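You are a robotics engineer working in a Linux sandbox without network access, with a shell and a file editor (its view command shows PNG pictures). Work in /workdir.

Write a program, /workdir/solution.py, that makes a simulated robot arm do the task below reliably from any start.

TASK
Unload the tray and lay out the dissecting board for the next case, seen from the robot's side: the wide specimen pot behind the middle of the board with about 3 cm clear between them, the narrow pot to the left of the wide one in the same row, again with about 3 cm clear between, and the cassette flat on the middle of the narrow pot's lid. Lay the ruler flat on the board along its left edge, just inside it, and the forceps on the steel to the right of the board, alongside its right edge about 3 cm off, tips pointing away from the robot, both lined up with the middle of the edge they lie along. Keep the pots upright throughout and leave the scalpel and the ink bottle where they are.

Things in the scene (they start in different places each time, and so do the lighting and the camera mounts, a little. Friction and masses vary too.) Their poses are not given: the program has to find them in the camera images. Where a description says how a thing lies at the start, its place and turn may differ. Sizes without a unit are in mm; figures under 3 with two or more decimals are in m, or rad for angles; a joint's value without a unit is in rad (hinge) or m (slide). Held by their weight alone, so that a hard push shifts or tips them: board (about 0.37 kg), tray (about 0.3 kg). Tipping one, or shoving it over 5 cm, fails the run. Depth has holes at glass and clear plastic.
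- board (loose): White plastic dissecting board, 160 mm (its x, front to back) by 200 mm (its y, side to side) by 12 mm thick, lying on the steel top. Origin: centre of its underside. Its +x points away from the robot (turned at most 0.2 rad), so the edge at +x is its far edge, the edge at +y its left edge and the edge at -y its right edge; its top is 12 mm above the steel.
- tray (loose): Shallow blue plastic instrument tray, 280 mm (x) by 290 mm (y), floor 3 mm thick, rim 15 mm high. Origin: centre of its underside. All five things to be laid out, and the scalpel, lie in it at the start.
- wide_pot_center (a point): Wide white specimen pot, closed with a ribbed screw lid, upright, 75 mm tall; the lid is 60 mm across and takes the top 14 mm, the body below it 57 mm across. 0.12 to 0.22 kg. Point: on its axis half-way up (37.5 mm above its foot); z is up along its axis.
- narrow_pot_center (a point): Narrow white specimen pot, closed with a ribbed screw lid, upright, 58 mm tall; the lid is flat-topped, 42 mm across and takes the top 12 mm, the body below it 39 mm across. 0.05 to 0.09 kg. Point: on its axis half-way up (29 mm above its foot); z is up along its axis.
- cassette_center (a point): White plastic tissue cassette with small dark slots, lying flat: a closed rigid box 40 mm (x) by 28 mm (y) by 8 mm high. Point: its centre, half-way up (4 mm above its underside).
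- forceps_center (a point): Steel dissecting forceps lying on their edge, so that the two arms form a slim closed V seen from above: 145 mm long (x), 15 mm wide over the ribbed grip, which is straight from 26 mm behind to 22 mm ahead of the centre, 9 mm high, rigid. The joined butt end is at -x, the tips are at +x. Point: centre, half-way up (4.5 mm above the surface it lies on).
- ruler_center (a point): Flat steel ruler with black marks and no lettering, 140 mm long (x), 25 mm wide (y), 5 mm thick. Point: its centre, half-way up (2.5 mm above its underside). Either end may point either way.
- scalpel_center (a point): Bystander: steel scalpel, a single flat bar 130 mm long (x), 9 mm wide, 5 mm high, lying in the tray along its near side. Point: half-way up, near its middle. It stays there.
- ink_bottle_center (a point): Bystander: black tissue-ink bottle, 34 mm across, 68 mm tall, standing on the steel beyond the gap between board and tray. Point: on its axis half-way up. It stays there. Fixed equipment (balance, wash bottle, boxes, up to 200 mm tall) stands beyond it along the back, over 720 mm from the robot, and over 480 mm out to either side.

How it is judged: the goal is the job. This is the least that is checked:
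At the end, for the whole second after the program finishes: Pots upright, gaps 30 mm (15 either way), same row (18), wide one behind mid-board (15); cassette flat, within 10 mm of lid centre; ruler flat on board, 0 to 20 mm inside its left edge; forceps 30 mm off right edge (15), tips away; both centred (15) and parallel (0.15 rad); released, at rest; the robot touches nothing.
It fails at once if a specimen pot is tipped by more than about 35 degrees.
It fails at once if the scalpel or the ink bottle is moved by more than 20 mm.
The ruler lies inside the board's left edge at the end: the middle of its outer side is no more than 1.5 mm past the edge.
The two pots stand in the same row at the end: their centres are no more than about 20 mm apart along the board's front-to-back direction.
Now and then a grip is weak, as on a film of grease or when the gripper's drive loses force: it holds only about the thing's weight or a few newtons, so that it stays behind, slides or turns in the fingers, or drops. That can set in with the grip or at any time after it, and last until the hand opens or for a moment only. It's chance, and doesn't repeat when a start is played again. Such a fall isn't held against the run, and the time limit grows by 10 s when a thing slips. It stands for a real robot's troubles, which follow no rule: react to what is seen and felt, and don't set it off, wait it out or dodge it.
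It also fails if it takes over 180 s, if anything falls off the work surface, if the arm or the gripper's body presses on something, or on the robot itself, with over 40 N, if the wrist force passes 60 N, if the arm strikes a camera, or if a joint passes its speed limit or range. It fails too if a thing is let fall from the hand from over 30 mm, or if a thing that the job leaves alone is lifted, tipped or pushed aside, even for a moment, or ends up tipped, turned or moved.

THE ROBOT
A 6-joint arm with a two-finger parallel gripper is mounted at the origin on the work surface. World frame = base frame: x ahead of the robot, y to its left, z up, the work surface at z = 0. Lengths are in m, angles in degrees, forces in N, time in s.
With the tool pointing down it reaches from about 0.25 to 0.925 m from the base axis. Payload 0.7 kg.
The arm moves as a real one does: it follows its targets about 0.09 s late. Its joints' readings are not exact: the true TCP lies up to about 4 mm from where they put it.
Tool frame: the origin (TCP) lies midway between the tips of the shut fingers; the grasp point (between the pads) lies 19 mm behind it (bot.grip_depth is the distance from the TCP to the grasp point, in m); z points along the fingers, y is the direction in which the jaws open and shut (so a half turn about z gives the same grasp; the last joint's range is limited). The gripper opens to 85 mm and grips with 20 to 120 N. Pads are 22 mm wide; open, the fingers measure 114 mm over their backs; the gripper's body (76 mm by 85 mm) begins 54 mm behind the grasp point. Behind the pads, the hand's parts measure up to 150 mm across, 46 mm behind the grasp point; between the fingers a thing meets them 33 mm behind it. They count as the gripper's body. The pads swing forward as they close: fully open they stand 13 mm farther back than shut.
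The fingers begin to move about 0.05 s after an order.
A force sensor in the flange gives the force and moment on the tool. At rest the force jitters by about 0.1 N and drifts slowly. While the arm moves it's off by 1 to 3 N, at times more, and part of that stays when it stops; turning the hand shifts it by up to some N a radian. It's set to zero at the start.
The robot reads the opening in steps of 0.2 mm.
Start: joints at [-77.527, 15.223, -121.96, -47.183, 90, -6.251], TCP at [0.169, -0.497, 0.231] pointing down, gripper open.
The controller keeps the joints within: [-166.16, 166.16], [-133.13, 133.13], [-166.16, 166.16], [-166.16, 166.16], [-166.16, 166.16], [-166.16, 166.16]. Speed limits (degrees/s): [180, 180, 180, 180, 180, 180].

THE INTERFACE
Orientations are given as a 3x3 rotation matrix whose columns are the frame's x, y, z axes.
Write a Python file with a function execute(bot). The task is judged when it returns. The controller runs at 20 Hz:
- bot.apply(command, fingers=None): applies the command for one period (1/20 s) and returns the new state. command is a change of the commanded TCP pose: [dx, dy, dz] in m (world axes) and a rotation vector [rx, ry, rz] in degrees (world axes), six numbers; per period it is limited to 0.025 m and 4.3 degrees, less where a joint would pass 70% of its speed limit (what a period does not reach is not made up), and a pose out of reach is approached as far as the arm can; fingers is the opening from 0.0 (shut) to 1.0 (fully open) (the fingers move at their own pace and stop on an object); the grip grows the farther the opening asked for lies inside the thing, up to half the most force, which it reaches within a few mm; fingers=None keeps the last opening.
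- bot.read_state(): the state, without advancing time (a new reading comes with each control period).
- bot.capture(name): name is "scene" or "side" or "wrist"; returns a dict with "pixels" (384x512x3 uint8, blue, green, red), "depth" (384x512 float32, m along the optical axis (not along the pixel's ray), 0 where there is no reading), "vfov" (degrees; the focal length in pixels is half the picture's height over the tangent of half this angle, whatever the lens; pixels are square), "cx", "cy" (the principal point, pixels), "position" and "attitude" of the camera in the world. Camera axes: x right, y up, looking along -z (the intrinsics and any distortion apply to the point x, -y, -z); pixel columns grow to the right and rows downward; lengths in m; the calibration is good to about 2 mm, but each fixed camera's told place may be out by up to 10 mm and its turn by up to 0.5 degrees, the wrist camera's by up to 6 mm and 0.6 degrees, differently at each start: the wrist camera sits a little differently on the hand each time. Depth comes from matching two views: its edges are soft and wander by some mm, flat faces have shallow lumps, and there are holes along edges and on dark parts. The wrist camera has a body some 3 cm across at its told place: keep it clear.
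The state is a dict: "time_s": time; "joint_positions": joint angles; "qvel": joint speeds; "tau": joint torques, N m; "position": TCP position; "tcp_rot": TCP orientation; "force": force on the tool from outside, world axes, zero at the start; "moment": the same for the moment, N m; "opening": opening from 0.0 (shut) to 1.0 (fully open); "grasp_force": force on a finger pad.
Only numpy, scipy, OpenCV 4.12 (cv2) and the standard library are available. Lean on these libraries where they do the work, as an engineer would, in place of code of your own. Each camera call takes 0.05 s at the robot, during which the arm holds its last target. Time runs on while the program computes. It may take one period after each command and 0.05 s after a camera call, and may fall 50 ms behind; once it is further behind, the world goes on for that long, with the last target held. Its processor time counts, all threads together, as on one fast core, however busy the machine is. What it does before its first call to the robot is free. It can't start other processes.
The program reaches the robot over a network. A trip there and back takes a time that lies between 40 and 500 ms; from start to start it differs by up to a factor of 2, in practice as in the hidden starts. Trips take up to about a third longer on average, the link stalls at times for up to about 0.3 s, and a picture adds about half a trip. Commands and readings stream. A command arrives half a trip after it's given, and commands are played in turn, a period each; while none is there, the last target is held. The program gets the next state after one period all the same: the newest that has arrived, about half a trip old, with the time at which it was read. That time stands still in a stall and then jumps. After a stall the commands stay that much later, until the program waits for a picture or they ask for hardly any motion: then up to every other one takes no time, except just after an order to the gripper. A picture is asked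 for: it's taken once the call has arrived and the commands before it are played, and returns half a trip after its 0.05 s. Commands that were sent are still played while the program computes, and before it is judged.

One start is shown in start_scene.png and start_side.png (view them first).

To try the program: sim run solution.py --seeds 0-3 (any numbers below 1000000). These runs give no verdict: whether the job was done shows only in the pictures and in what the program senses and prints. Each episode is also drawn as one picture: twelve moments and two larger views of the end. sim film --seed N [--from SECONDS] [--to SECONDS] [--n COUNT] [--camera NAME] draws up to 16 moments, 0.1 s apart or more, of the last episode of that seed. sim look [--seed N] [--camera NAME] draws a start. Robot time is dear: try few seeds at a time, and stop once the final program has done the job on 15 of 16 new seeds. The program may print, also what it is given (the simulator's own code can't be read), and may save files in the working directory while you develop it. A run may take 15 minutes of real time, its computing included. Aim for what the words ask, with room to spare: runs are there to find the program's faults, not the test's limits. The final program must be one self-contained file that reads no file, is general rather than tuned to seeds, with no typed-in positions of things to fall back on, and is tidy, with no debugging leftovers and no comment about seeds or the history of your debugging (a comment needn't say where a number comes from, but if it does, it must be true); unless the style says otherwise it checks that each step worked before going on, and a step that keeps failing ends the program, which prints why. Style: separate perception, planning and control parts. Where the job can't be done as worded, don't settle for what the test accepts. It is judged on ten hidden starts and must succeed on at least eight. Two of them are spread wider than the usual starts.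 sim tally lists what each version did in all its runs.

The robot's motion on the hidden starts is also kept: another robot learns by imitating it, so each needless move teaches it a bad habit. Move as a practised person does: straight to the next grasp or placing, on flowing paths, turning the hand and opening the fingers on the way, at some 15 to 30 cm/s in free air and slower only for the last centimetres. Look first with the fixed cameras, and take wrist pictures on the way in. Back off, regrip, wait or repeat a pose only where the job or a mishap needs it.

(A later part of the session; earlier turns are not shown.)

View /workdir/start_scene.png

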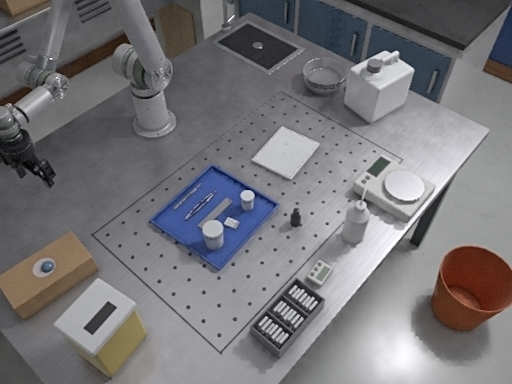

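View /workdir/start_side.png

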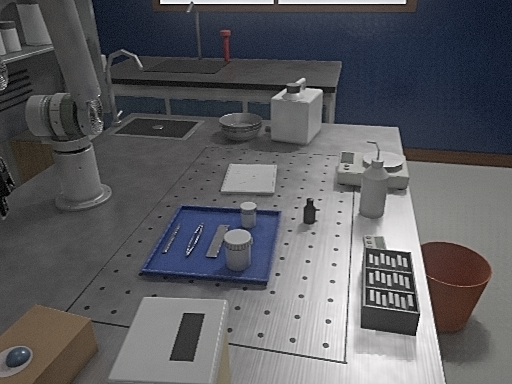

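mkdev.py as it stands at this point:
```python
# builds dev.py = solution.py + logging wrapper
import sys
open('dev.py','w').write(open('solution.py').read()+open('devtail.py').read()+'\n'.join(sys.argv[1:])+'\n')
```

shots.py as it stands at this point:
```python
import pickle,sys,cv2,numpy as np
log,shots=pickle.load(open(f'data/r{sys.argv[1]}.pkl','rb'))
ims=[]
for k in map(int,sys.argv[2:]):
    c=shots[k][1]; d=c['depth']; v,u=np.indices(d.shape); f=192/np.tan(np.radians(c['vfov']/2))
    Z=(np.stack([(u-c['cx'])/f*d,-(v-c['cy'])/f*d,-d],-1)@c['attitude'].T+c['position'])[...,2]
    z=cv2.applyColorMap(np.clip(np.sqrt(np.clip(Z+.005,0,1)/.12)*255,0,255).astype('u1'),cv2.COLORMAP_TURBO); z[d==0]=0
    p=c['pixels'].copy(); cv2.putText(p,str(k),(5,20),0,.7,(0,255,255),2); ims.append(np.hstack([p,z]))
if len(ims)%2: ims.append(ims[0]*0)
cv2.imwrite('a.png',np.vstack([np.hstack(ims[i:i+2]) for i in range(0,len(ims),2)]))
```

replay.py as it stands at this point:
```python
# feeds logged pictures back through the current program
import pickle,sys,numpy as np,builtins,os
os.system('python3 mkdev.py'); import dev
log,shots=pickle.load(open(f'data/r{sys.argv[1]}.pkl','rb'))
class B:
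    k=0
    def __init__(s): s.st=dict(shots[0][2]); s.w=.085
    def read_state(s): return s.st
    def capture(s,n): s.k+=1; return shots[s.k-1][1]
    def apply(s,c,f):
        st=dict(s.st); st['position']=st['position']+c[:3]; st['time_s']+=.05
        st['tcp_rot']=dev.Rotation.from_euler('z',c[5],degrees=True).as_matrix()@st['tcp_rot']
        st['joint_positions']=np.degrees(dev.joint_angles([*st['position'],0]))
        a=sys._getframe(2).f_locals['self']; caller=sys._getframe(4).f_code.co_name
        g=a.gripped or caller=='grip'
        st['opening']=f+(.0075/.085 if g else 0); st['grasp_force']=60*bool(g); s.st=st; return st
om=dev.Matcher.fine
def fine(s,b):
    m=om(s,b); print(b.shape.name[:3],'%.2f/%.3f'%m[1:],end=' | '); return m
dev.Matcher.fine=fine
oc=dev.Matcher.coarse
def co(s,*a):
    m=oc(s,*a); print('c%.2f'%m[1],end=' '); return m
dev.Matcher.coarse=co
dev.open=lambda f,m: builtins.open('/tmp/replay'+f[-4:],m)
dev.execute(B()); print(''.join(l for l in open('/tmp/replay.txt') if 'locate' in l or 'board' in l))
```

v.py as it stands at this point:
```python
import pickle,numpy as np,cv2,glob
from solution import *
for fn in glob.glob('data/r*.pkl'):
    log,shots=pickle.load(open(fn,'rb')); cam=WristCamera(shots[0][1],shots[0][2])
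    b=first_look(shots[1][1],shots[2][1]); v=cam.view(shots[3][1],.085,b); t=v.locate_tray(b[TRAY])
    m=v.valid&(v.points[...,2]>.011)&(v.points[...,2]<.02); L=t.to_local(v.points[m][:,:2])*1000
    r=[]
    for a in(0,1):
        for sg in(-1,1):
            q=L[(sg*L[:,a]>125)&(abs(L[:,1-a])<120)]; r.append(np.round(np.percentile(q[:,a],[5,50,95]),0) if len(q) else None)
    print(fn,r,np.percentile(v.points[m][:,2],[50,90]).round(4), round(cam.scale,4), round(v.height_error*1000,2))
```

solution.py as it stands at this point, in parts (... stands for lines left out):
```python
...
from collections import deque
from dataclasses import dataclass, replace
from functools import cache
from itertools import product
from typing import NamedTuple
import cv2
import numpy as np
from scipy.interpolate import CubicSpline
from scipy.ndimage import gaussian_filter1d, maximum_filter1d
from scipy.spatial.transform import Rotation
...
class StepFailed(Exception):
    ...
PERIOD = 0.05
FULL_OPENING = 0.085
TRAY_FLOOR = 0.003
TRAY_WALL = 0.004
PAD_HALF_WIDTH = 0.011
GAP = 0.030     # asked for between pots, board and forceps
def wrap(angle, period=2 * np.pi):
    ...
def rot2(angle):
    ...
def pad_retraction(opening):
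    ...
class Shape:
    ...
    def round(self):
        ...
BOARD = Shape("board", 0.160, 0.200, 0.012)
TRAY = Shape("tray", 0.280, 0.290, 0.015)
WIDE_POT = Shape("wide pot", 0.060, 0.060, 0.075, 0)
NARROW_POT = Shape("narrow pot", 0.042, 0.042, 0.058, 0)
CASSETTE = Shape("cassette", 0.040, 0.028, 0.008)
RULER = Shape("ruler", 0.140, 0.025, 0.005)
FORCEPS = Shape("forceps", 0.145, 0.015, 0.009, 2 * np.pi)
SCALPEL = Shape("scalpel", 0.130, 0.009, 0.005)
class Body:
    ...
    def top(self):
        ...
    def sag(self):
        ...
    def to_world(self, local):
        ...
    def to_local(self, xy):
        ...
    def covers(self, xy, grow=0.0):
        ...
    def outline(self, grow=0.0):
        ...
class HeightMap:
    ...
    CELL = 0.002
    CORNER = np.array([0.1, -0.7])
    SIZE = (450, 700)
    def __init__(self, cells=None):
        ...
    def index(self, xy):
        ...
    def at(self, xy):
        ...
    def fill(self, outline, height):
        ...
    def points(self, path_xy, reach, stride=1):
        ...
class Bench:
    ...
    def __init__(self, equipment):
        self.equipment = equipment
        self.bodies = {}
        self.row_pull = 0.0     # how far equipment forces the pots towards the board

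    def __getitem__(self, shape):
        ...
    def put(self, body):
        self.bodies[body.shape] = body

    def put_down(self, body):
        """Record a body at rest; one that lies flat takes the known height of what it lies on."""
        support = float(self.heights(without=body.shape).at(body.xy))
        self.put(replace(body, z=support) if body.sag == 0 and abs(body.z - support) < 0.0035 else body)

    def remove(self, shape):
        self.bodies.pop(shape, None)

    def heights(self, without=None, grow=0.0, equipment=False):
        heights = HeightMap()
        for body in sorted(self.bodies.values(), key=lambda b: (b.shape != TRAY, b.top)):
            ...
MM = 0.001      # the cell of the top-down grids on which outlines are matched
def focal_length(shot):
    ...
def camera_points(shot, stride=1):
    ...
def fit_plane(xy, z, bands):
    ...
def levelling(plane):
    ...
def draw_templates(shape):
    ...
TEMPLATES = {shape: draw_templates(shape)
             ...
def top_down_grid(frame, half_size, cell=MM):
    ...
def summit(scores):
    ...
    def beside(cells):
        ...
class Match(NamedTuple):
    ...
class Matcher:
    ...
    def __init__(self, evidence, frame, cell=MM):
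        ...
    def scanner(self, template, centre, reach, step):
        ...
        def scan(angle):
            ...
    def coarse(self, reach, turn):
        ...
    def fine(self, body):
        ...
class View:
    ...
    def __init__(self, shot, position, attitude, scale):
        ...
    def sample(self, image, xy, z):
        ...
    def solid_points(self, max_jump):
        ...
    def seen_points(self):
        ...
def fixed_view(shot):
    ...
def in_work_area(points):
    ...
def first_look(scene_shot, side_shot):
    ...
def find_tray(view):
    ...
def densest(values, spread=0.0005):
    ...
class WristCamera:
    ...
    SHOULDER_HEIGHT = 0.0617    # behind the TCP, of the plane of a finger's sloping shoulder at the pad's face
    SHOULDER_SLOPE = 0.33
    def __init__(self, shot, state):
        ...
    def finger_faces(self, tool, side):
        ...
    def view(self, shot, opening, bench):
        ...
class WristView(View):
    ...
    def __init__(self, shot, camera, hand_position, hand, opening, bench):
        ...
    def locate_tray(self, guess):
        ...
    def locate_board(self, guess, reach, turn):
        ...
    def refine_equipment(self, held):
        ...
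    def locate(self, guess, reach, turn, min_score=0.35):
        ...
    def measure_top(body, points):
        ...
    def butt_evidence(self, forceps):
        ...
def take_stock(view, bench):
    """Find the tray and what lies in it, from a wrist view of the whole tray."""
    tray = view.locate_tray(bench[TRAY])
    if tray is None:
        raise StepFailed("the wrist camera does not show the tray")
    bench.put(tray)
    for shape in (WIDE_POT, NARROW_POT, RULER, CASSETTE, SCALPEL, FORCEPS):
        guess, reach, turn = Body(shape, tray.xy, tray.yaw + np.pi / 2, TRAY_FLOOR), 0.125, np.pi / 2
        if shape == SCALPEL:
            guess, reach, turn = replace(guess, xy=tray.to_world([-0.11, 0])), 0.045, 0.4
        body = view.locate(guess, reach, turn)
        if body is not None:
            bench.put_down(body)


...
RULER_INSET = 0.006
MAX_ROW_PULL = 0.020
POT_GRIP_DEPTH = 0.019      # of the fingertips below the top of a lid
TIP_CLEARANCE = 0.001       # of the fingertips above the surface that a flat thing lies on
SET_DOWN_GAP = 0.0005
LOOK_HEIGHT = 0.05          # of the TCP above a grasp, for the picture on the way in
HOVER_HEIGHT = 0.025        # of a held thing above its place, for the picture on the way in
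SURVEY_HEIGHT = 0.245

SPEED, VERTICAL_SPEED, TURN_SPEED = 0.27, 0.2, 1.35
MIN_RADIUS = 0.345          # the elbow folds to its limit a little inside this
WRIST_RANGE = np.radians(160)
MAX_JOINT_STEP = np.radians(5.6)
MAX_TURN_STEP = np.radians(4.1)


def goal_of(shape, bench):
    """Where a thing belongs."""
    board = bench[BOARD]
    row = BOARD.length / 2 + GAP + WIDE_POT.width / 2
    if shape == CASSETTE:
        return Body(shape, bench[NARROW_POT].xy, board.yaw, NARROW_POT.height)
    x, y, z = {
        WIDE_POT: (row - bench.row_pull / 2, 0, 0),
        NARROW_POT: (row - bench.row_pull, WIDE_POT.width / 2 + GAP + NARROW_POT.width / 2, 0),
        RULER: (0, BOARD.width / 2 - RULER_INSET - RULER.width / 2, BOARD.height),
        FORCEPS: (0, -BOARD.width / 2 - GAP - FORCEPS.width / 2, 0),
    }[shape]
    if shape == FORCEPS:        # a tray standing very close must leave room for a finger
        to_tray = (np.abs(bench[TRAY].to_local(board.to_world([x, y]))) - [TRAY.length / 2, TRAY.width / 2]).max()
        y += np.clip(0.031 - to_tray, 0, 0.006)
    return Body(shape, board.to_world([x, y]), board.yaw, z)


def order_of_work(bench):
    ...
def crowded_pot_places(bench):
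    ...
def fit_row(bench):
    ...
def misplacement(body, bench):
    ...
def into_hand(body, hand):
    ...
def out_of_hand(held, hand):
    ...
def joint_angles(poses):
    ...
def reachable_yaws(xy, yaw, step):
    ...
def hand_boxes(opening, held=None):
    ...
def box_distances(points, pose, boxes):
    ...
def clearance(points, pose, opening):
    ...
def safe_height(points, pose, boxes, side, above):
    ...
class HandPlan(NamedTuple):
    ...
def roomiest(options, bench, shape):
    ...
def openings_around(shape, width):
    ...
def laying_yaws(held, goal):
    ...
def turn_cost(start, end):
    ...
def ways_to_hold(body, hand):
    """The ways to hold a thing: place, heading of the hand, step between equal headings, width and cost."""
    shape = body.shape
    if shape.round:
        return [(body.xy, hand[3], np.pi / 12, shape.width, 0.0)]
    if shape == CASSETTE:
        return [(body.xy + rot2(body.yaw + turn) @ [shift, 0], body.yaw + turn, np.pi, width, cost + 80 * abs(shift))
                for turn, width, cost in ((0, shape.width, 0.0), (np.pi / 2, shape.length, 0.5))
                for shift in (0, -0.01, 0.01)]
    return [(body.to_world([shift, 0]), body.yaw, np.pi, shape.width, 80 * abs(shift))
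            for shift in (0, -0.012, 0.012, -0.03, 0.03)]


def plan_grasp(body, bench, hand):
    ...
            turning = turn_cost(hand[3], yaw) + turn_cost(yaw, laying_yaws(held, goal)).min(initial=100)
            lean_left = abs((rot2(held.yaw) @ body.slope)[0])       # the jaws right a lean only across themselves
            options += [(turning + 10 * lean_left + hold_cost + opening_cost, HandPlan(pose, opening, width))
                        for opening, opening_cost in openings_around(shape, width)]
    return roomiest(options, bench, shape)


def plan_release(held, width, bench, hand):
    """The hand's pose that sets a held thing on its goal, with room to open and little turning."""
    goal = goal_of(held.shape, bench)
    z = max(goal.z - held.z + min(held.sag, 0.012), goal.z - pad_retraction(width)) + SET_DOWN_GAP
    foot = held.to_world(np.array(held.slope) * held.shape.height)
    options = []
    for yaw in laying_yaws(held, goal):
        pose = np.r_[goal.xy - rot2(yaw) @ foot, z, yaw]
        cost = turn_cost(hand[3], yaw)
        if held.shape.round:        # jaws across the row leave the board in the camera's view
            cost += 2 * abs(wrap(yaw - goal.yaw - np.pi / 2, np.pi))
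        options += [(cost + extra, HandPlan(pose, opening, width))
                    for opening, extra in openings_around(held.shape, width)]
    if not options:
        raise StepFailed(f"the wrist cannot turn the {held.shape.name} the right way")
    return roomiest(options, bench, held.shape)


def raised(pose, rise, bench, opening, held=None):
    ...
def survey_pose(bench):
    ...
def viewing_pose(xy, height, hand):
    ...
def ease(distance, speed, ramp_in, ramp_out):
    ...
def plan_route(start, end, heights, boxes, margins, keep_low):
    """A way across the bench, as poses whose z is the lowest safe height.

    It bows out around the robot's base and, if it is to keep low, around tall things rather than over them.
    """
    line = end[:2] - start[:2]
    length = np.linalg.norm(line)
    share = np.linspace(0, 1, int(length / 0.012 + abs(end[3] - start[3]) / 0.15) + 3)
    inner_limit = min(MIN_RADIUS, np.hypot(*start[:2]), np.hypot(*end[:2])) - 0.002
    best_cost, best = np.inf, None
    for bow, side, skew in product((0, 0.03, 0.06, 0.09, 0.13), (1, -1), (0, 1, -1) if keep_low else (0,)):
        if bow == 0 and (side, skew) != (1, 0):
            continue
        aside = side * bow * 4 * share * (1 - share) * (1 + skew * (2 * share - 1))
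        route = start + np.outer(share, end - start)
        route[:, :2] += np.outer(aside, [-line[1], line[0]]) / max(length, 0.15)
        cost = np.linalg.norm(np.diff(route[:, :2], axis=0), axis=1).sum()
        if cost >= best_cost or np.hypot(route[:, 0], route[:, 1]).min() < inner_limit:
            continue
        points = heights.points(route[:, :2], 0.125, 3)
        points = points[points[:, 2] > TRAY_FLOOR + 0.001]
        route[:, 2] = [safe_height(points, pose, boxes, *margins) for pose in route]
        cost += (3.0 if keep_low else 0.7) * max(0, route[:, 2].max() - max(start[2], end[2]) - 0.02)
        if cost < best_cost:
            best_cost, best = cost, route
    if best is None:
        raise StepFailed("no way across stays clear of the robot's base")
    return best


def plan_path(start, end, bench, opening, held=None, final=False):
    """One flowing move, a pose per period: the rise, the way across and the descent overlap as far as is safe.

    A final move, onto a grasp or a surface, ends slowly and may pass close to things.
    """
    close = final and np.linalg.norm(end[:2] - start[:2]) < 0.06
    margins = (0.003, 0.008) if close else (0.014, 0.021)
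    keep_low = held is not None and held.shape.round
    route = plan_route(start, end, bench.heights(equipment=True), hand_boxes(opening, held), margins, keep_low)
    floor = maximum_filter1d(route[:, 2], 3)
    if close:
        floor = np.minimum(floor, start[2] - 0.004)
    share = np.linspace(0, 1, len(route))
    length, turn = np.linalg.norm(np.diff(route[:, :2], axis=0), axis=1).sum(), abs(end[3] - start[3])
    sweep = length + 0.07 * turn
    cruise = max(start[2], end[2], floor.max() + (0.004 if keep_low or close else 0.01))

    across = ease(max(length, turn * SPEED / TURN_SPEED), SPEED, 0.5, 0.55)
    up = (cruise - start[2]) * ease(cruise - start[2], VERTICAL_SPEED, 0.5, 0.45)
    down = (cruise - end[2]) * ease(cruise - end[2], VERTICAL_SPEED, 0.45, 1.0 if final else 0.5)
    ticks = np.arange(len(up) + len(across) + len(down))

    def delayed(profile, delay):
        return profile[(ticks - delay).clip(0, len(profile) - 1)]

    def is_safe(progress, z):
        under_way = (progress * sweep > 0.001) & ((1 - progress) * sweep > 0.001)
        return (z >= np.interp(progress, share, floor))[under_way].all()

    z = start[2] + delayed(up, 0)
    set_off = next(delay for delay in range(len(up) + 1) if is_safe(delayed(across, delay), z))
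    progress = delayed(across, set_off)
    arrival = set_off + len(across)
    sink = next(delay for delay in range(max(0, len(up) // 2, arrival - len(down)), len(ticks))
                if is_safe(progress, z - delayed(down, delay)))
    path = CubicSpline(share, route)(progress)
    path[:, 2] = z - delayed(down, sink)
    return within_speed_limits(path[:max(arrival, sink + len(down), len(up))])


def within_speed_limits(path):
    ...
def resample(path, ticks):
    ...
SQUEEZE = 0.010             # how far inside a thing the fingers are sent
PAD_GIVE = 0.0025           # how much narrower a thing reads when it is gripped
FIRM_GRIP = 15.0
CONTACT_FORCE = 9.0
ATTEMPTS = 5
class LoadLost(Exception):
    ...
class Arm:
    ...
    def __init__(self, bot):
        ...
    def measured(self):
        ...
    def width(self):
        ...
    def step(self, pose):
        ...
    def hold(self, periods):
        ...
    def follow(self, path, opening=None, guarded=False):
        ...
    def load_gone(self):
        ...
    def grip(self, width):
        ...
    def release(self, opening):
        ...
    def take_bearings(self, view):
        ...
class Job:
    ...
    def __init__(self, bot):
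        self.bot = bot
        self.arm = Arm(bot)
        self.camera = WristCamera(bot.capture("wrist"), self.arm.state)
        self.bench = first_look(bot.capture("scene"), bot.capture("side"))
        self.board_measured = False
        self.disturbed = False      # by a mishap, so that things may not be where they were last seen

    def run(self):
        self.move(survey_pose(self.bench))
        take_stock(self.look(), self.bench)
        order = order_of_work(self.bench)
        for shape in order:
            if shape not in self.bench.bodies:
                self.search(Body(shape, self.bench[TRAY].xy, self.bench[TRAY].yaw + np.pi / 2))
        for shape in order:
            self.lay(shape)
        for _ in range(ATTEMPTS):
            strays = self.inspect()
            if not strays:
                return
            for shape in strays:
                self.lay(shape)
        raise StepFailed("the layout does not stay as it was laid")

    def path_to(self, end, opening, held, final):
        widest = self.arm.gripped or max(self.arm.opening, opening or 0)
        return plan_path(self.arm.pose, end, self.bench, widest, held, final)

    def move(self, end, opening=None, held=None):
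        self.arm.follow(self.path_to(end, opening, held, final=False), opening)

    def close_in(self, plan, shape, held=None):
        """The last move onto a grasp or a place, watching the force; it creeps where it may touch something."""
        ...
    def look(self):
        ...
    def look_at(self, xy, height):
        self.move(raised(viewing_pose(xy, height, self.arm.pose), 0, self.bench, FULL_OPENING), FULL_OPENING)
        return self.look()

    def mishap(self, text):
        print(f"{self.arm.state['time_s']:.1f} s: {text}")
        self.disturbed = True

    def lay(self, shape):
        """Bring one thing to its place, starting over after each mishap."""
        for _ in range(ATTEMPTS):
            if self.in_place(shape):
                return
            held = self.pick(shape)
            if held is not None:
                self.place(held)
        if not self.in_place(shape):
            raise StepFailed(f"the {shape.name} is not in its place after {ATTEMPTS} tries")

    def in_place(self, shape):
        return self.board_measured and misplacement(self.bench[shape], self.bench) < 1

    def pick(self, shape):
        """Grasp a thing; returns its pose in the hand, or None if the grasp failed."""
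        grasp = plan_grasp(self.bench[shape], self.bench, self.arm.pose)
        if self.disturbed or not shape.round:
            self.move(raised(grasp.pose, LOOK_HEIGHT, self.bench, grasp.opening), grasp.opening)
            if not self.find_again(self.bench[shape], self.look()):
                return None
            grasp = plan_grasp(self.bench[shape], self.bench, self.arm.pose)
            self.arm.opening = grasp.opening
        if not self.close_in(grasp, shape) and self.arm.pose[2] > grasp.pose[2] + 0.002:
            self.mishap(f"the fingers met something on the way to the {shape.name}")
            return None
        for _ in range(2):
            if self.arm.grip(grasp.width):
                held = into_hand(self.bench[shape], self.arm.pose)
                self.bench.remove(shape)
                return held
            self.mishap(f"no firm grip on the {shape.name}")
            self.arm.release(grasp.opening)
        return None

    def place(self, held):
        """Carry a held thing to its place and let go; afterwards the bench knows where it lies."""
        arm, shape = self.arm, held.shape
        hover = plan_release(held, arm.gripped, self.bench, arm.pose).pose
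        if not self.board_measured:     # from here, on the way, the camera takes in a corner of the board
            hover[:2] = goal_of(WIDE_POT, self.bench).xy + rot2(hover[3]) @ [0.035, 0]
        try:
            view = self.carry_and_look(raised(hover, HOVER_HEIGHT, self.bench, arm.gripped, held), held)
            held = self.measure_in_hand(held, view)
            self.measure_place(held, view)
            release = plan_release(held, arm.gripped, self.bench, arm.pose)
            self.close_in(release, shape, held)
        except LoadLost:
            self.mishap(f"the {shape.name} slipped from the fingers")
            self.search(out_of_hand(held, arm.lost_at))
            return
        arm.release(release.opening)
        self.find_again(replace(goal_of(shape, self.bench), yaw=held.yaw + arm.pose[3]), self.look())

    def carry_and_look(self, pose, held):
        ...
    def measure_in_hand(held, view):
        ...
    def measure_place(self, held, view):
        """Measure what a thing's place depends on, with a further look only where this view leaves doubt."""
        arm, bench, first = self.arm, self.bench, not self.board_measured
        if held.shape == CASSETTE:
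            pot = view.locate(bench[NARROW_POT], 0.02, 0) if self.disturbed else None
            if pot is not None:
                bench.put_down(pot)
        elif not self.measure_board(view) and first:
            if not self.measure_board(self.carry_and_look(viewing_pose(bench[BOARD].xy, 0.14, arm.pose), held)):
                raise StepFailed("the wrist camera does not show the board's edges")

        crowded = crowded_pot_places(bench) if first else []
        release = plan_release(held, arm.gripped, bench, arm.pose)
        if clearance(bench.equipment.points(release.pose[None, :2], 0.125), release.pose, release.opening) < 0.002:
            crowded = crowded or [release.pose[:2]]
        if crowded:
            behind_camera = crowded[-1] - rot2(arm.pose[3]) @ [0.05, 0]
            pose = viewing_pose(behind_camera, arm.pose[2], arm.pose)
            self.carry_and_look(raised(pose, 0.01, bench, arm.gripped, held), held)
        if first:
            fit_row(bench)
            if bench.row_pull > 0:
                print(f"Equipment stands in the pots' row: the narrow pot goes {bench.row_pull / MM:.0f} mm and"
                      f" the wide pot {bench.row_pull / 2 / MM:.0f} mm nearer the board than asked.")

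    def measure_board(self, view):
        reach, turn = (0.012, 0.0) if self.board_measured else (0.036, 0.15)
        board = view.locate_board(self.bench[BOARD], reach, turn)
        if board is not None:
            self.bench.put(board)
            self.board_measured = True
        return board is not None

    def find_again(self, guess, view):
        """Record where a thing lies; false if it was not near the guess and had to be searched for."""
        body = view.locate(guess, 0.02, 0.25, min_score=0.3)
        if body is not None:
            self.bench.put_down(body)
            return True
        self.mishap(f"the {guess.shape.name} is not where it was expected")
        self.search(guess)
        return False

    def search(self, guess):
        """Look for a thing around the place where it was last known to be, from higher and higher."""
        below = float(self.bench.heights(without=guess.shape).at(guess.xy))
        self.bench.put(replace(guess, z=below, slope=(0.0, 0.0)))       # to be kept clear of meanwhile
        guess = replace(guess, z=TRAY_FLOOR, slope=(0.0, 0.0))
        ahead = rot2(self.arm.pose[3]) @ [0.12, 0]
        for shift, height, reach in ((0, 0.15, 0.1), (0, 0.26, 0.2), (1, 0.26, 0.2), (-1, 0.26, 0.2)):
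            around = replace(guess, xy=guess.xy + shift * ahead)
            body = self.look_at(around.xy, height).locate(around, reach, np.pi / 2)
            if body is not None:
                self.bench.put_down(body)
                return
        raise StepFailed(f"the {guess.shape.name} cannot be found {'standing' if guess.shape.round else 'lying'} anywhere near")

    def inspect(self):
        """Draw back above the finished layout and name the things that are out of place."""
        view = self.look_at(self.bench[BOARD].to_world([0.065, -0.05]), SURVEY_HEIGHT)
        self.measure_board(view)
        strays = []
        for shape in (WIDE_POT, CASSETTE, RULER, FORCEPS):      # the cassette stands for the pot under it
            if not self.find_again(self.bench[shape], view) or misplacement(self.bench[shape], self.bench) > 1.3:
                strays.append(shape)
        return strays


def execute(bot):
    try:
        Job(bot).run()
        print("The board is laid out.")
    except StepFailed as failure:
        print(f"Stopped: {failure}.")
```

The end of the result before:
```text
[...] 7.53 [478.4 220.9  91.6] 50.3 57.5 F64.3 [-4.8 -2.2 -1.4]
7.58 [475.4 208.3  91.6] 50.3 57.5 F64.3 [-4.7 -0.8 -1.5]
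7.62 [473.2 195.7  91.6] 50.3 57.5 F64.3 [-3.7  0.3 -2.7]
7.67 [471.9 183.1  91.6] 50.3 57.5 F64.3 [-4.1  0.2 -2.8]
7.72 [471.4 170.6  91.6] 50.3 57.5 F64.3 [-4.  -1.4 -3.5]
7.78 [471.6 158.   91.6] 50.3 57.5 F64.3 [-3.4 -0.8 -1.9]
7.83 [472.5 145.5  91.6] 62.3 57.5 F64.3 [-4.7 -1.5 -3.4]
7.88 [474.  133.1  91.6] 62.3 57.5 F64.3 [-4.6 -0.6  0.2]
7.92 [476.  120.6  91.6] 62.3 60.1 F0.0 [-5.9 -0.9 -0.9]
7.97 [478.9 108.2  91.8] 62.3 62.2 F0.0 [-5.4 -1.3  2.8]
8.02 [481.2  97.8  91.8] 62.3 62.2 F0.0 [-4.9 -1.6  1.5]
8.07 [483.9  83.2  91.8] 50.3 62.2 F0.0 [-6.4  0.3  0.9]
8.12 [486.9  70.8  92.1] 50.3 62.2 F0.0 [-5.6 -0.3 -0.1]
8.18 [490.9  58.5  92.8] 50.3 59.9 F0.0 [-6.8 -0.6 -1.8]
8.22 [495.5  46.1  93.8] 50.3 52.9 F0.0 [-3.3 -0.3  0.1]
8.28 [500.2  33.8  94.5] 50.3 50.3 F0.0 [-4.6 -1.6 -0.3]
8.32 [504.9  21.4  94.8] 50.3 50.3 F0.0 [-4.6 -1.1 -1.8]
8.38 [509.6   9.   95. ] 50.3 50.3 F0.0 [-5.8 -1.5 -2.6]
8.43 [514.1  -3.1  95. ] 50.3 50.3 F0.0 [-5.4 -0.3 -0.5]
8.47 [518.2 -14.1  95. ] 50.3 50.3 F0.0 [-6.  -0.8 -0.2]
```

```bash
cd /workdir; python3 - <<'E'
s=open('solution.py').read()
def rep(a,b):
    global s
    assert s.count(a)==1,(s.count(a),a); s=s.replace(a,b)
rep("(3.0 if keep_low else 0.7)","(1.5 if keep_low else 0.7)")
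rep("SPEED, VERTICAL_SPEED, TURN_SPEED = 0.27, 0.2, 1.35","SPEED, POT_SPEED, VERTICAL_SPEED, TURN_SPEED = 0.27, 0.22, 0.2, 1.35")
rep("    across = ease(max(length, turn * SPEED / TURN_SPEED), SPEED, 0.5, 0.55)","    speed = POT_SPEED if keep_low else SPEED\n    across = ease(max(length, turn * speed / TURN_SPEED), speed, 0.5, 0.55)")
rep('''    def remove(self, shape):''','''    def bears(self, body):
        """Whether a body could be at rest where it is, rather than being part of something taller."""
        below = self.heights(without=body.shape).at(np.vstack([body.outline(), body.xy]))
        return np.hypot(*body.slope) < 0.6 and -0.008 < body.z and body.z - body.sag < below.max() + 0.008

    def remove(self, shape):''')
rep('''            if body is not None:
                self.bench.put_down(body)
                return
''','''            if body is not None and self.bench.bears(body):
                self.bench.put_down(body)
                return
''')
rep('''        raise StepFailed(f"the {guess.shape.name} cannot be found {'standing' if guess.shape.round else 'lying'} anywhere near")''',
'''        raise StepFailed(f"the {guess.shape.name} is not to be seen the right way up; it may have fallen over")''')
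open('solution.py','w').write(s)
import pickle,glob,numpy as np
for fn in sorted(glob.glob('data/r*.pkl')):
    log,_=pickle.load(open(fn,'rb')); out=[]
    for c,f,s,p,h in log:
        if 0.3<s['grasp_force']<12 and s['opening']*85-f*85>6 and np.linalg.norm(c[:3])>1e-3: out.append((round(s['time_s'],1),round(s['opening']*85)))
    print(fn,out[:3],len(out))
E
python3 mkdev.py "$(cat <<'E'
_n={}
def INJECT(s,c,f):
    g=s.job.arm.gripped
    if g is None: return f
    key=min((60,42,28,25,15),key=lambda w:abs(w-g*1000)); key=28 if CASSETTE not in s.job.bench.bodies else key; _n[key]=_n.get(key,0)+1
    t0={60:2,42:4,28:34,15:36}.get(key,10**6)
    return (g+.001)/.085 if t0<=_n[key]<t0+6 else f
E
)"; sim run dev.py --seeds 10-11; sim tally | tail -2
```

```text
data/r366_309.pkl [(23.6, 28), (23.6, 28), (23.7, 28)] 36
data/r381_291.pkl [] 0
data/r433_-277.pkl [] 0
data/r440_326.pkl [] 0
data/r461_-266.pkl [] 0
data/r467_-222.pkl [] 0
data/r469_231.pkl [] 0
data/r470_-224.pkl [] 0
data/r512_276.pkl [] 0
data/r521_-233.pkl [] 0
data/r529_-140.pkl [] 0
data/r570_-120.pkl [] 0
data/r572_-122.pkl [] 0
seed 10: ran (33.04 s, 0.33 s of it while the program computed)
  peaks (forces smoothed over 0.04 s; joint_speed as a share of its limit): {'wrist_N': 8.3, 'joint_speed': 0.33}
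  printed:
    6.7 s: the narrow pot slipped from the fingers
    29.3 s: the cassette slipped from the fingers
    Stopped there is no room for the fingers around the cassette
    narrow pot [ 0.5 -0.7]  z0; wide pot [2.3 0.9]  z0; cassette [ 14.6 -29.5] -6.6 z-58; ruler [  60.8 -461.1] -79.2 z-9; forceps [   1.  -258.3] 103.9 z3; 529_-140
seed 11: ran (69.55 s, 0.53 s of it while the program computed)
  peaks (forces smoothed over 0.04 s; joint_speed as a share of its limit): {'wrist_N': 8.17, 'joint_speed': 0.54}
  printed:
    5.7 s: the narrow pot slipped from the fingers
    31.5 s: the cassette slipped from the fingers
    36.1 s: the cassette slipped from the fingers
    59.6 s: the forceps slipped from the fingers
    OK
    narrow pot [1.1 0. ]  z0; wide pot [3.5 1.7]  z0; cassette [ 1.  -0.3] -0.5 z-0; ruler [ 0.6 -1.3] -0.5 z0; forceps [-6.6 -1.2] -1.1 z0; 358_-305
seed 10 drawn, picture: /workdir/pics/film_27_10.png
seed 11 drawn, picture: /workdir/pics/film_27_11.png
2 run
version 11, dev.py: 2 runs, on seeds 10-11; peak wrist force 8 N, highest fall 84 mm, largest shift of a thing to be left alone 0 mm
The program as it stands hasn't run.
```

```bash
cd /workdir; tail -12 data/r529_-140.txt; echo; sed -n '8,$p' data/r358_-305.txt; grep -n "#9\|#10" data/r366_309.txt; python3 shots.py 529_-140 11 12 13 14
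```

View /workdir/pics/film_27_10.png

```text
23.13 #9 move True 24 [658. 225.  64.] -68 zmax 77
23.33 #9 release F [ 0. -1. -1. -0. -0. -1. -1. -1. -1.  1.] track [1.3 0.  0.2]
23.33 #10 locate wide pot (660.5,225.8) yaw 126.4 z -0.5 sag 0.0 d=[2.4 0.6] dz=-0.5 dyaw=0.0 herr=-0.25 
25.49 #10 move True 39 [598. -55.  52.] -62 zmax 107
25.49 #11 locate cassette (598.3,-53.9) yaw 27.6 z 3.1 sag 0.0 d=[0.5 0.6] dz=0.1 dyaw=0.0 herr=-0.08 
26.69 #11 move True 21 [598. -54.   2.] -62 zmax 52
27.04 #11 grip True 37.8 F 60.0 track [ 1.  -0.4  0. ]
29.14 #11 move True 43 [669. 305.  83.] -98 zmax 107
30.19 #12 move True 18 [669. 302. 150.] -98 zmax 150
30.19 #13 locate cassette (679.3,272.7) yaw -12.0 z 0.0 sag 0.0 d=[  9.8 -29.3] dz=-3.0 dyaw=-4.3 herr=-0.06 
31.43 #13 move True 21 [681. 283.  66.] -102 zmax 150
31.43 #14 locate cassette (679.6,273.6) yaw -14.1 z 0.5 sag 0.0 d=[0.3 0.8] dz=0.5 dyaw=-2.1 herr=-0.37 

4.32 #3 move True 37 [ 437. -318.   40.] -96 zmax 245
4.72 #3 grip True 39.7 F 59.9 track [ 1.1 -0.2  0. ]
6.57 #3 move True 18 [ 438. -309.  150.] -97 zmax 150
6.57 #4 locate narrow pot (437.1,-318.0) yaw 83.8 z 2.7 sag 0.0 d=[-1.  -9.2] dz=-0.3 dyaw=0.0 herr=0.30 
7.62 #4 move True 18 [ 437. -318.   90.] -97 zmax 150
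7.62 #5 locate narrow pot (437.5,-318.4) yaw 83.8 z 2.7 sag 0.0 d=[ 0.5 -0.4] dz=-0.3 dyaw=0.0 herr=0.24 
8.82 #5 move True 21 [ 438. -318.   40.] -97 zmax 90
9.22 #5 grip True 39.7 F 59.9 track [ 0.2 -1.   0. ]
12.42 #5 move True 65 [521. 199.  62.] -99 zmax 77
12.42 #6 locate narrow pot (519.1,198.6) yaw 82.1 z 21.2 sag 0.0 d=[-0.2  0.5] dz=-3.8 dyaw=0.0 herr=0.19 
12.42 #6 board board (385.6,263.9) yaw -10.2 z 0.0 sag 0.0
14.27 #6 move True 33 [538. 318.  41.] -100 zmax 69
14.47 #6 release F [ 0.  0. -1. -1. -1. -1. -2. -1. -1.  0.] track [ 0.4 -0.  -0.3]
14.47 #7 locate narrow pot (538.5,318.2) yaw 80.4 z -0.3 sag 0.0 d=[ 0.8 -0.5] dz=-0.3 dyaw=0.0 herr=-0.06 
18.22 #7 move True 72 [ 429. -398.  104.] -100 zmax 104
18.22 #8 locate wide pot (429.6,-398.5) yaw 84.1 z 2.6 sag 0.0 d=[ 0.8 -0.9] dz=-0.4 dyaw=0.0 herr=0.13 
19.42 #8 move True 21 [ 430. -398.   54.] -100 zmax 104
19.82 #8 grip True 57.8 F 63.8 track [ 0.6 -1.   0. ]
23.57 #8 move True 76 [523. 239.  76.] -100 zmax 91
23.57 #9 locate wide pot (521.5,236.3) yaw 84.2 z 11.7 sag 0.0 d=[ 0.  -1.4] dz=-12.8 dyaw=0.0 herr=0.15 
23.57 #9 board board (386.0,264.8) yaw -10.7 z 0.0 sag 0.0
24.41 #9 move True 13 [524. 240.  64.] -101 zmax 76
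24.61 #9 release F [ 0. -0. -1.  1. -0. -1.  1.  3.  1.  2.] track [ 1.2  0.1 -0.1]
24.61 #10 locate wide pot (526.3,238.4) yaw 83.6 z -0.5 sag 0.0 d=[ 2.7 -0.3] dz=-0.5 dyaw=0.0 herr=0.14 
27.41 #10 move True 53 [ 433. -240.   52.] -96 zmax 95
27.41 #11 locate cassette (433.3,-239.3) yaw 174.4 z 3.0 sag 0.0 d=[0.5 0.8] dz=0.0 dyaw=0.0 herr=0.37 
28.61 #11 move True 21 [ 433. -239.    2.] -96 zmax 52
28.96 #11 grip True 37.8 F 60.3 track [ 0.5 -1.   0. ]
32.36 #11 move True 19 [512. 169. 150.] -100 zmax 150
32.36 #12 locate cassette (508.8,97.7) yaw 159.6 z 0.0 sag 0.0 d=[ -2.8 -71.6] dz=-3.0 dyaw=-10.7 herr=0.30 
33.61 #12 move True 22 [509.  98.  49.] -110 zmax 150
33.61 #13 locate cassette (508.7,97.3) yaw 159.6 z 0.0 sag 0.0 d=[-0.2 -0.5] dz=0.0 dyaw=0.0 herr=0.32 
34.81 #13 move True 21 [509.  97.  -1.] -110 zmax 49
35.16 #13 grip True 37.8 F 60.9 track [ 0.6 -0.7  0. ]
36.86 #13 move True 17 [509. 100. 150.] -108 zmax 150
36.86 #14 locate cassette (508.0,97.6) yaw 159.8 z 0.1 sag 0.0 d=[-1.4 -2.9] dz=-2.9 dyaw=0.0 herr=0.34 
38.11 #14 move True 22 [508.  98.  49.] -110 zmax 150
38.11 #15 locate cassette (508.3,97.4) yaw 159.8 z 0.0 sag 0.0 d=[ 0.3 -0.2] dz=0.0 dyaw=0.0 herr=0.32 
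39.31 #15 move True 21 [508.  97.  -1.] -110 zmax 49
39.66 #15 grip True 37.8 F 60.7 track [ 0.6 -0.5  0. ]
41.31 #15 move True 34 [539. 318.  83.] -101 zmax 105
41.31 #16 locate cassette (537.1,315.5) yaw 169.1 z 83.3 sag 0.0 d=[-1. -0.] dz=-0.0 dyaw=0.0 herr=0.05 
41.31 #16 locate None  
42.30 #16 move True 17 [540. 318.  58.] -101 zmax 83
42.50 #16 release F [0. 1. 0. 1. 1. 0. 1. 1. 1. 1.] track [ 0.5 -0.  -0.2]
42.50 #17 locate cassette (539.8,318.3) yaw 169.3 z 57.7 sag 0.0 d=[1.3 0.1] dz=-0.3 dyaw=0.0 herr=-0.00 
45.97 #17 move True 65 [ 354. -304.   54.] -90 zmax 102
45.97 #18 locate ruler (354.3,-303.6) yaw 90.3 z 3.1 sag 0.0 d=[0.6 0.8] dz=0.1 dyaw=0.0 herr=0.46 
47.17 #18 move True 21 [ 354. -304.    4.] -90 zmax 53
47.52 #18 grip True 22.3 F 58.8 track [ 0.3 -0.9  0. ]
50.72 #18 move True 65 [401. 345.  38.] -11 zmax 47
50.72 #19 locate ruler (400.5,343.3) yaw 169.1 z 38.6 sag 0.0 d=[-0.4  0.2] dz=0.0 dyaw=0.0 herr=0.28 
50.72 #19 board board (384.0,265.0) yaw -10.7 z 0.0 sag 0.0
51.72 #19 move True 17 [400. 345.  13.] -11 zmax 38
51.92 #19 release F [ 0.  0.  1.  1.  1. -0.  0.  1.  1.  1.] track [ 0.  -0.3 -0.5]
51.92 #20 locate ruler (399.1,344.6) yaw 169.3 z 12.0 sag 0.0 d=[-0.1 -0.5] dz=-0.0 dyaw=0.0 herr=0.23 
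55.43 #20 move True 66 [ 300. -302.   54.] 82 zmax 54
55.43 #21 locate forceps (300.1,-298.4) yaw 81.7 z 2.1 sag 0.0 d=[0.6 3.5] dz=-0.9 dyaw=0.0 herr=0.67 butt 0.79
56.63 #21 move True 21 [ 300. -298.    4.] 82 zmax 54
56.98 #21 grip True 12.7 F 60.7 track [ 0.1 -0.5  0. ]
60.68 #21 move True 23 [362. 106. 150.] -11 zmax 150
60.68 #22 locate forceps (369.8,40.3) yaw 10.9 z -1.3 sag 0.0 d=[  8.2 -66. ] dz=-4.3 dyaw=16.6 herr=0.61 butt 0.66
61.93 #22 move True 22 [370.  40.  51.] 11 zmax 150
61.93 #23 locate forceps (370.6,40.8) yaw 10.9 z -0.8 sag 0.0 d=[0.8 0.5] dz=-0.8 dyaw=0.0 herr=1.04 butt 0.51
63.13 #23 move True 21 [371.  41.   1.] 11 zmax 51
63.48 #23 grip True 12.7 F 61.3 track [ 0.2 -0.6  0. ]
64.73 #23 move True 26 [358. 130.  26.] -11 zmax 35
64.73 #24 locate forceps (359.1,129.3) yaw -10.4 z 26.1 sag 0.0 d=[ 1.1 -0. ] dz=-0.5 dyaw=0.0 herr=1.02 butt 0.00
64.73 #24 board board (384.2,264.5) yaw -11.3 z 0.0 sag 0.0
65.78 #24 move True 17 [356. 130.   1.] -11 zmax 27
65.98 #24 release F [ 0.  0.  0. -0. -1. -0.  0.  1.  0.  1.] track [-1.5 -0.6 -0.5]
65.98 #25 locate forceps (355.8,128.9) yaw -11.3 z -0.3 sag 0.0 d=[-1.5 -0.8] dz=-0.3 dyaw=0.0 herr=1.07 butt 0.00
67.88 #25 move True 35 [438. 203. 245.] -11 zmax 245
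67.88 #26 board board (385.3,263.5) yaw -10.2 z 0.0 sag 0.0
67.88 #26 locate wide pot (526.8,239.7) yaw 83.6 z -0.5 sag 0.0 d=[0.5 1.3] dz=-0.5 dyaw=0.0 herr=0.45 
67.88 #26 locate cassette (539.4,317.7) yaw 169.3 z 57.7 sag 0.0 d=[-0.4 -0.6] dz=-0.3 dyaw=0.0 herr=0.45 
67.88 #26 locate ruler (400.0,342.3) yaw 169.3 z 11.9 sag 0.0 d=[ 1.  -2.3] dz=-0.1 dyaw=0.0 herr=0.45 
67.88 #26 locate forceps (354.2,128.2) yaw -11.3 z -2.3 sag 0.0 d=[-1.6 -0.7] dz=-2.3 dyaw=0.0 herr=0.45 butt 0.50
29:24.88 #9 locate cassette (538.2,-163.1) yaw 85.8 z 84.3 sag 0.0 d=[-0.   0.1] dz=0.3 dyaw=0.0 herr=0.23 
30:25.85 #9 move True 17 [ 538. -165.   59.] 86 zmax 84
31:26.05 #9 release F [ 0.  0.  1.  0. -0.  0.  0.  0.  0.  1.] track [ 0.4 -0.5 -0.4]
32:26.05 #10 locate cassette (537.9,-165.0) yaw 85.7 z 57.7 sag 0.0 d=[ 0.  -0.2] dz=-0.3 dyaw=0.0 herr=0.19 
33:28.91 #10 move True 55 [365. 309.  54.] 89 zmax 89
```

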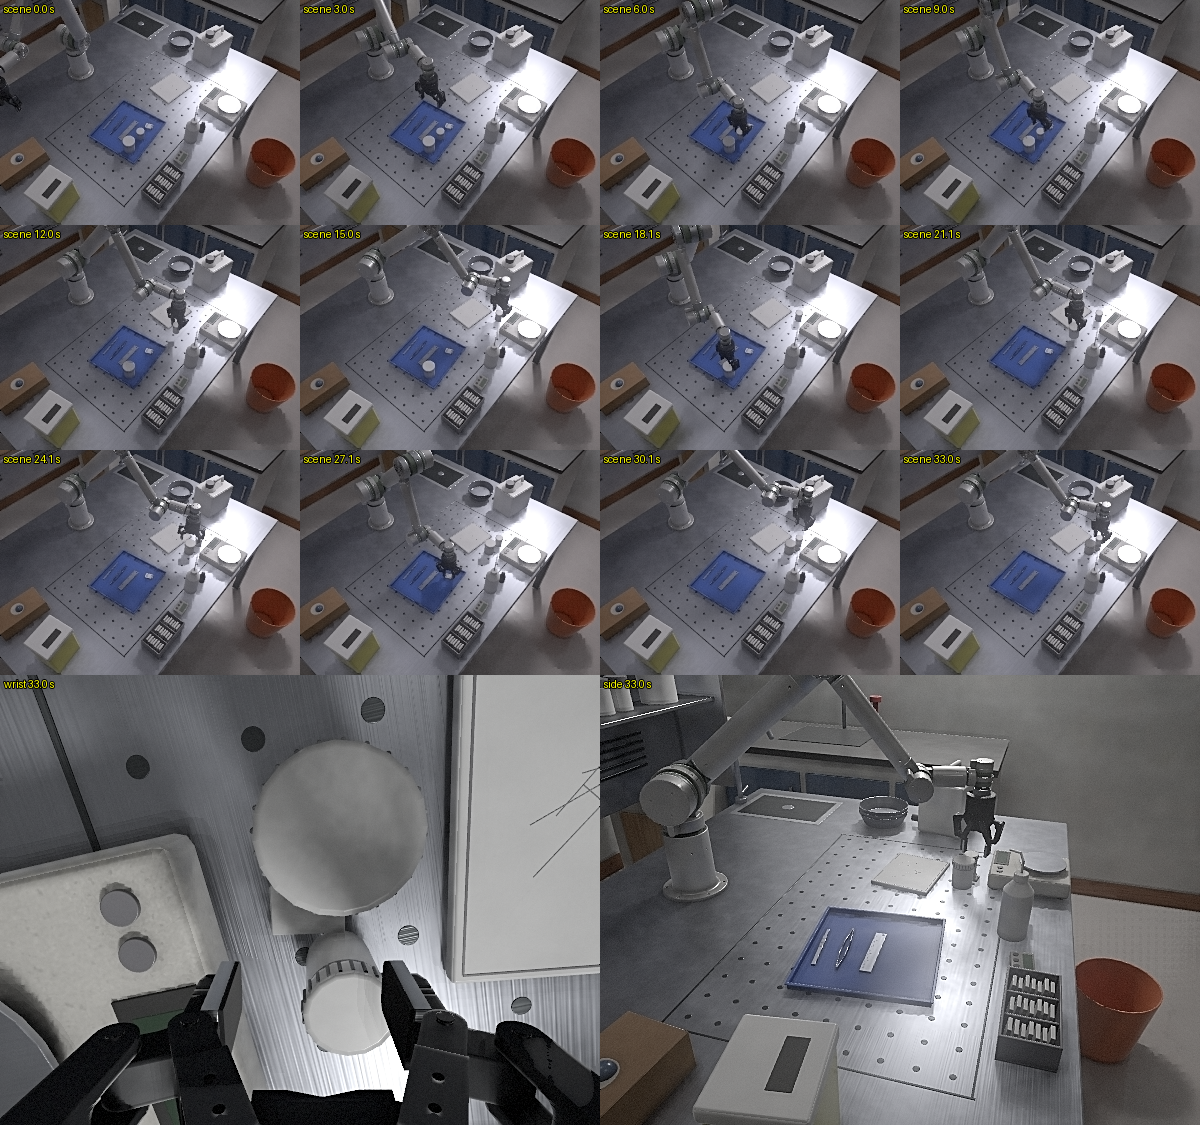

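```bash
cd /workdir; sed -n '8,30p' data/r529_-140.txt; python3 - <<'E'
s=open('solution.py').read()
def rep(a,b):
    global s
    assert s.count(a)==1,(s.count(a),a); s=s.replace(a,b)
rep('''        self.row_pull = 0.0 ''','''        self.set_aside = None   # the shape that waits on the board, out of the hand's way
        self.row_pull = 0.0 ''')
rep('''    if shape == CASSETTE:
        return Body(shape, bench[NARROW_POT].xy''','''    if shape == bench.set_aside:
        return Body(shape, board.to_world([-0.02, -0.02]), board.yaw, BOARD.height)
    if shape == CASSETTE:
        return Body(shape, bench[NARROW_POT].xy''')
rep('''def plan_release(''','''def hemmed_in_by_wide_pot(shape, bench, hand):
    """Whether the wide pot is what keeps the hand from a flat thing."""
    if shape.round or np.linalg.norm(bench[shape].xy - bench[WIDE_POT].xy) > 0.13:
        return False
    cleared = Bench(bench.equipment)
    cleared.bodies = {other: body for other, body in bench.bodies.items() if other != WIDE_POT}
    room, room_without = (plan_grasp(bench[shape], b, hand).room for b in (bench, cleared))
    return room < min(0.0, room_without)


def plan_release(''')
a=s.index('    def run(self):'); b=s.index('    def path_to(')
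s=s[:a]+'''    def run(self):
        self.move(survey_pose(self.bench))
        take_stock(self.look(), self.bench)
        order = order_of_work(self.bench)
        for shape in order:
            if shape not in self.bench.bodies:
                self.search(Body(shape, self.bench[TRAY].xy, self.bench[TRAY].yaw + np.pi / 2))
        for shape in order:
            if shape == CASSETTE:
                for pot in self.strays(order[:2]):
                    self.lay(pot)
            self.lay(shape)
        for _ in range(ATTEMPTS):
            strays = self.inspect()
            if not strays:
                return
            for shape in strays:
                self.lay(shape)
        raise StepFailed("the layout does not stay as it was laid")

'''+s[b:]
a=s.index('    def lay(self, shape):'); b=s.index('    def pick(self, shape):')
s=s[:a]+'''    def lay(self, shape):
        """Bring one thing to its place, starting over after each mishap."""
        tries = 0
        while not self.board_looks or misplacement(self.bench[shape], self.bench) > 1:
            if tries == ATTEMPTS:
                raise StepFailed(f"the {shape.name} is not in its place after {ATTEMPTS} tries")
            tries += 1
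            if hemmed_in_by_wide_pot(shape, self.bench, self.arm.pose) and self.bench.set_aside is None:
                self.mishap(f"the wide pot is in the way of the {shape.name}")
                self.bench.set_aside = WIDE_POT
                self.lay(WIDE_POT)
            held = self.pick(shape)
            if held is not None:
                self.place(held)
        if self.bench.set_aside not in (None, shape):
            self.bench.set_aside = None
            self.lay(WIDE_POT)

    def strays(self, shapes):
        """Those of the laid things that are clearly out of place."""
        return [shape for shape in shapes if misplacement(self.bench[shape], self.bench) > 1.3]

'''+s[b:]
rep('''        if held.shape == CASSETTE:
            pot = view.locate(bench[NARROW_POT], 0.02, 0) if self.disturbed else None
            if pot is not None:
                bench.put_down(pot)
        elif not self.measure_board(view) and first:
''','''        if held.shape != CASSETTE and not self.measure_board(view) and first:
''')
rep("self.bench, not self.board_measured","self.bench, not self.board_looks")
rep("        self.board_measured = False\n","        self.board_looks = 0        # wrist pictures that have fixed the board\n")
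rep("        if not self.board_measured:     # from","        if not self.board_looks:        # from")
a=s.index('    def measure_board(self, view):'); b=s.index('    def find_again(')
s=s[:a]+'''    def measure_board(self, view):
        """Average a view's measure of the board with the earlier ones, unless the board has moved."""
        known = self.bench[BOARD]
        seen = view.locate_board(known, *((0.012, 0.0) if self.board_looks else (0.036, 0.15)))
        if seen is None:
            return False
        self.board_looks = self.board_looks + 1 if np.linalg.norm(seen.xy - known.xy) < 0.006 else 1
        share = 1 / self.board_looks
        self.bench.put(replace(known, xy=known.xy + share * (seen.xy - known.xy),
                               yaw=known.yaw + share * (seen.yaw - known.yaw)))
        return True

'''+s[b:]
rep('''            body = self.look_at(around.xy, height).locate(around, reach, np.pi / 2)
            if body is not None and self.bench.bears(body):
                self.bench.put_down(body)
''','''            view = self.look_at(around.xy, height)
            body = view.locate(around, reach, np.pi / 2)
            if body is not None and self.bench.bears(body):
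                self.bench.put_down(body)
                if guess.shape == WIDE_POT:     # heavy enough to have pushed its neighbour
                    self.check_narrow_pot(view)
''')
rep('''    def inspect(self):''','''    def check_narrow_pot(self, view):
        pot = view.locate(self.bench[NARROW_POT], 0.03, 0) if NARROW_POT in self.bench.bodies else None
        if pot is not None and abs(pot.z - self.bench[NARROW_POT].z) < 0.004:
            self.bench.put_down(pot)

    def inspect(self):''')
a=s.index('        strays = []\n'); b=s.index('def execute')
s=s[:a]+'''        shapes = (WIDE_POT, CASSETTE, RULER, FORCEPS)       # the cassette stands for the pot under it
        for shape in shapes:
            self.find_again(self.bench[shape], view)
        return self.strays(shapes)


'''+s[b:]
open('solution.py','w').write(s)
E
python3 replay.py 461_-266 | head -1 | grep -o "OK$" && python3 mkdev.py "$(cat <<'E'
_n={}
def INJECT(s,c,f):
    g=s.job.arm.gripped
    if g is None or CASSETTE in s.job.bench.bodies: return f
    _n[0]=_n.get(0,0)+1
    return (g+.001)/.085 if 34<=_n[0]<40 else f
E
)" && sim run dev.py --seeds 10; sim tally | tail -2
```

```text
5.28 #3 move True 37 [ 607. -133.   40.] -84 zmax 245
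5.67 #3 grip True 39.7 F 59.9 track [ 0.8 -0.4  0. ]
7.53 #3 move True 18 [ 608. -121.  150.] -87 zmax 150
7.53 #4 locate narrow pot (607.1,-132.3) yaw 95.6 z 2.7 sag 0.0 d=[ -1.3 -11. ] dz=-0.3 dyaw=0.0 herr=0.08 
8.56 #4 move True 18 [ 607. -132.   90.] -87 zmax 150
8.56 #5 locate narrow pot (607.0,-133.1) yaw 95.6 z 2.7 sag 0.0 d=[-0.1 -0.8] dz=-0.3 dyaw=0.0 herr=-0.06 
9.76 #5 move True 21 [ 607. -133.   40.] -87 zmax 90
10.16 #5 grip True 39.7 F 59.9 track [ 0.5 -0.7  0. ]
12.41 #5 move True 46 [652. 187.  62.] -99 zmax 77
12.41 #6 locate narrow pot (650.4,185.9) yaw 84.4 z 25.3 sag 0.0 d=[-0.2  0.6] dz=-0.5 dyaw=0.0 herr=-0.22 
12.41 #6 board board (519.1,242.8) yaw -7.5 z 0.0 sag 0.0
14.14 #6 move True 32 [669. 304.  37.] -98 zmax 65
14.35 #6 release F [ 0. -0. -0. -0. -0.  0.  0.  0.  0.  1.] track [ 0.2 -0.  -0.3]
14.35 #7 locate narrow pot (669.0,304.7) yaw 85.5 z -0.4 sag 0.0 d=[ 0.5 -0.1] dz=-0.4 dyaw=0.0 herr=-0.45 
17.34 #7 move True 57 [ 609. -218.  104.] -98 zmax 104
17.34 #8 locate wide pot (609.2,-219.6) yaw 96.4 z 2.5 sag 0.0 d=[ 0.2 -2. ] dz=-0.5 dyaw=0.0 herr=-0.07 
18.53 #8 move True 21 [ 609. -220.   54.] -98 zmax 103
18.93 #8 grip True 57.8 F 63.8 track [ 0.9 -0.7  0. ]
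21.78 #8 move True 58 [658. 225.  77.] -98 zmax 91
21.78 #9 locate wide pot (656.3,223.1) yaw 96.4 z 11.6 sag 0.0 d=[ 0.1 -0.5] dz=-12.4 dyaw=0.0 herr=-0.23 
21.78 #9 board board (519.2,243.5) yaw -7.5 z 0.0 sag 0.0
23.13 #9 move True 24 [658. 225.  64.] -68 zmax 77
23.33 #9 release F [ 0. -1. -1. -0. -0. -1. -1. -1. -1.  1.] track [1.3 0.  0.2]
OK
seed 10: ran (38.8 s, 0.22 s of it while the program computed)
  peaks (forces smoothed over 0.04 s; joint_speed as a share of its limit): {'wrist_N': 8.08, 'joint_speed': 0.35}
  printed:
    23.8 s: the cassette slipped from the fingers
    27.8 s: no firm grip on the cassette
    28.3 s: no firm grip on the cassette
    30.8 s: no firm grip on the cassette
    31.4 s: no firm grip on the cassette
    33.9 s: no firm grip on the cassette
    34.1 s: no firm grip on the cassette
    36.7 s: no firm grip on the cassette
    37.2 s: no firm grip on the cassette
    Stopped the cassette is not in its place after 5 tries
    narrow pot [ 0.5 -0.3]  z0; wide pot [1.4 0.2]  z0; cassette [ 17.  -25.7] 29.9 z-58; ruler [  61.  -460.9] -79.2 z-9; forceps [   1.1 -258.1] 103.9 z3; 529_-140
seed 10 drawn, picture: /workdir/pics/film_28_10.png
1 run
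version 12, dev.py: 1 runs, on seeds 10; peak wrist force 8 N, highest fall 34 mm, largest shift of a thing to be left alone 1 mm
The program as it stands hasn't run.
```

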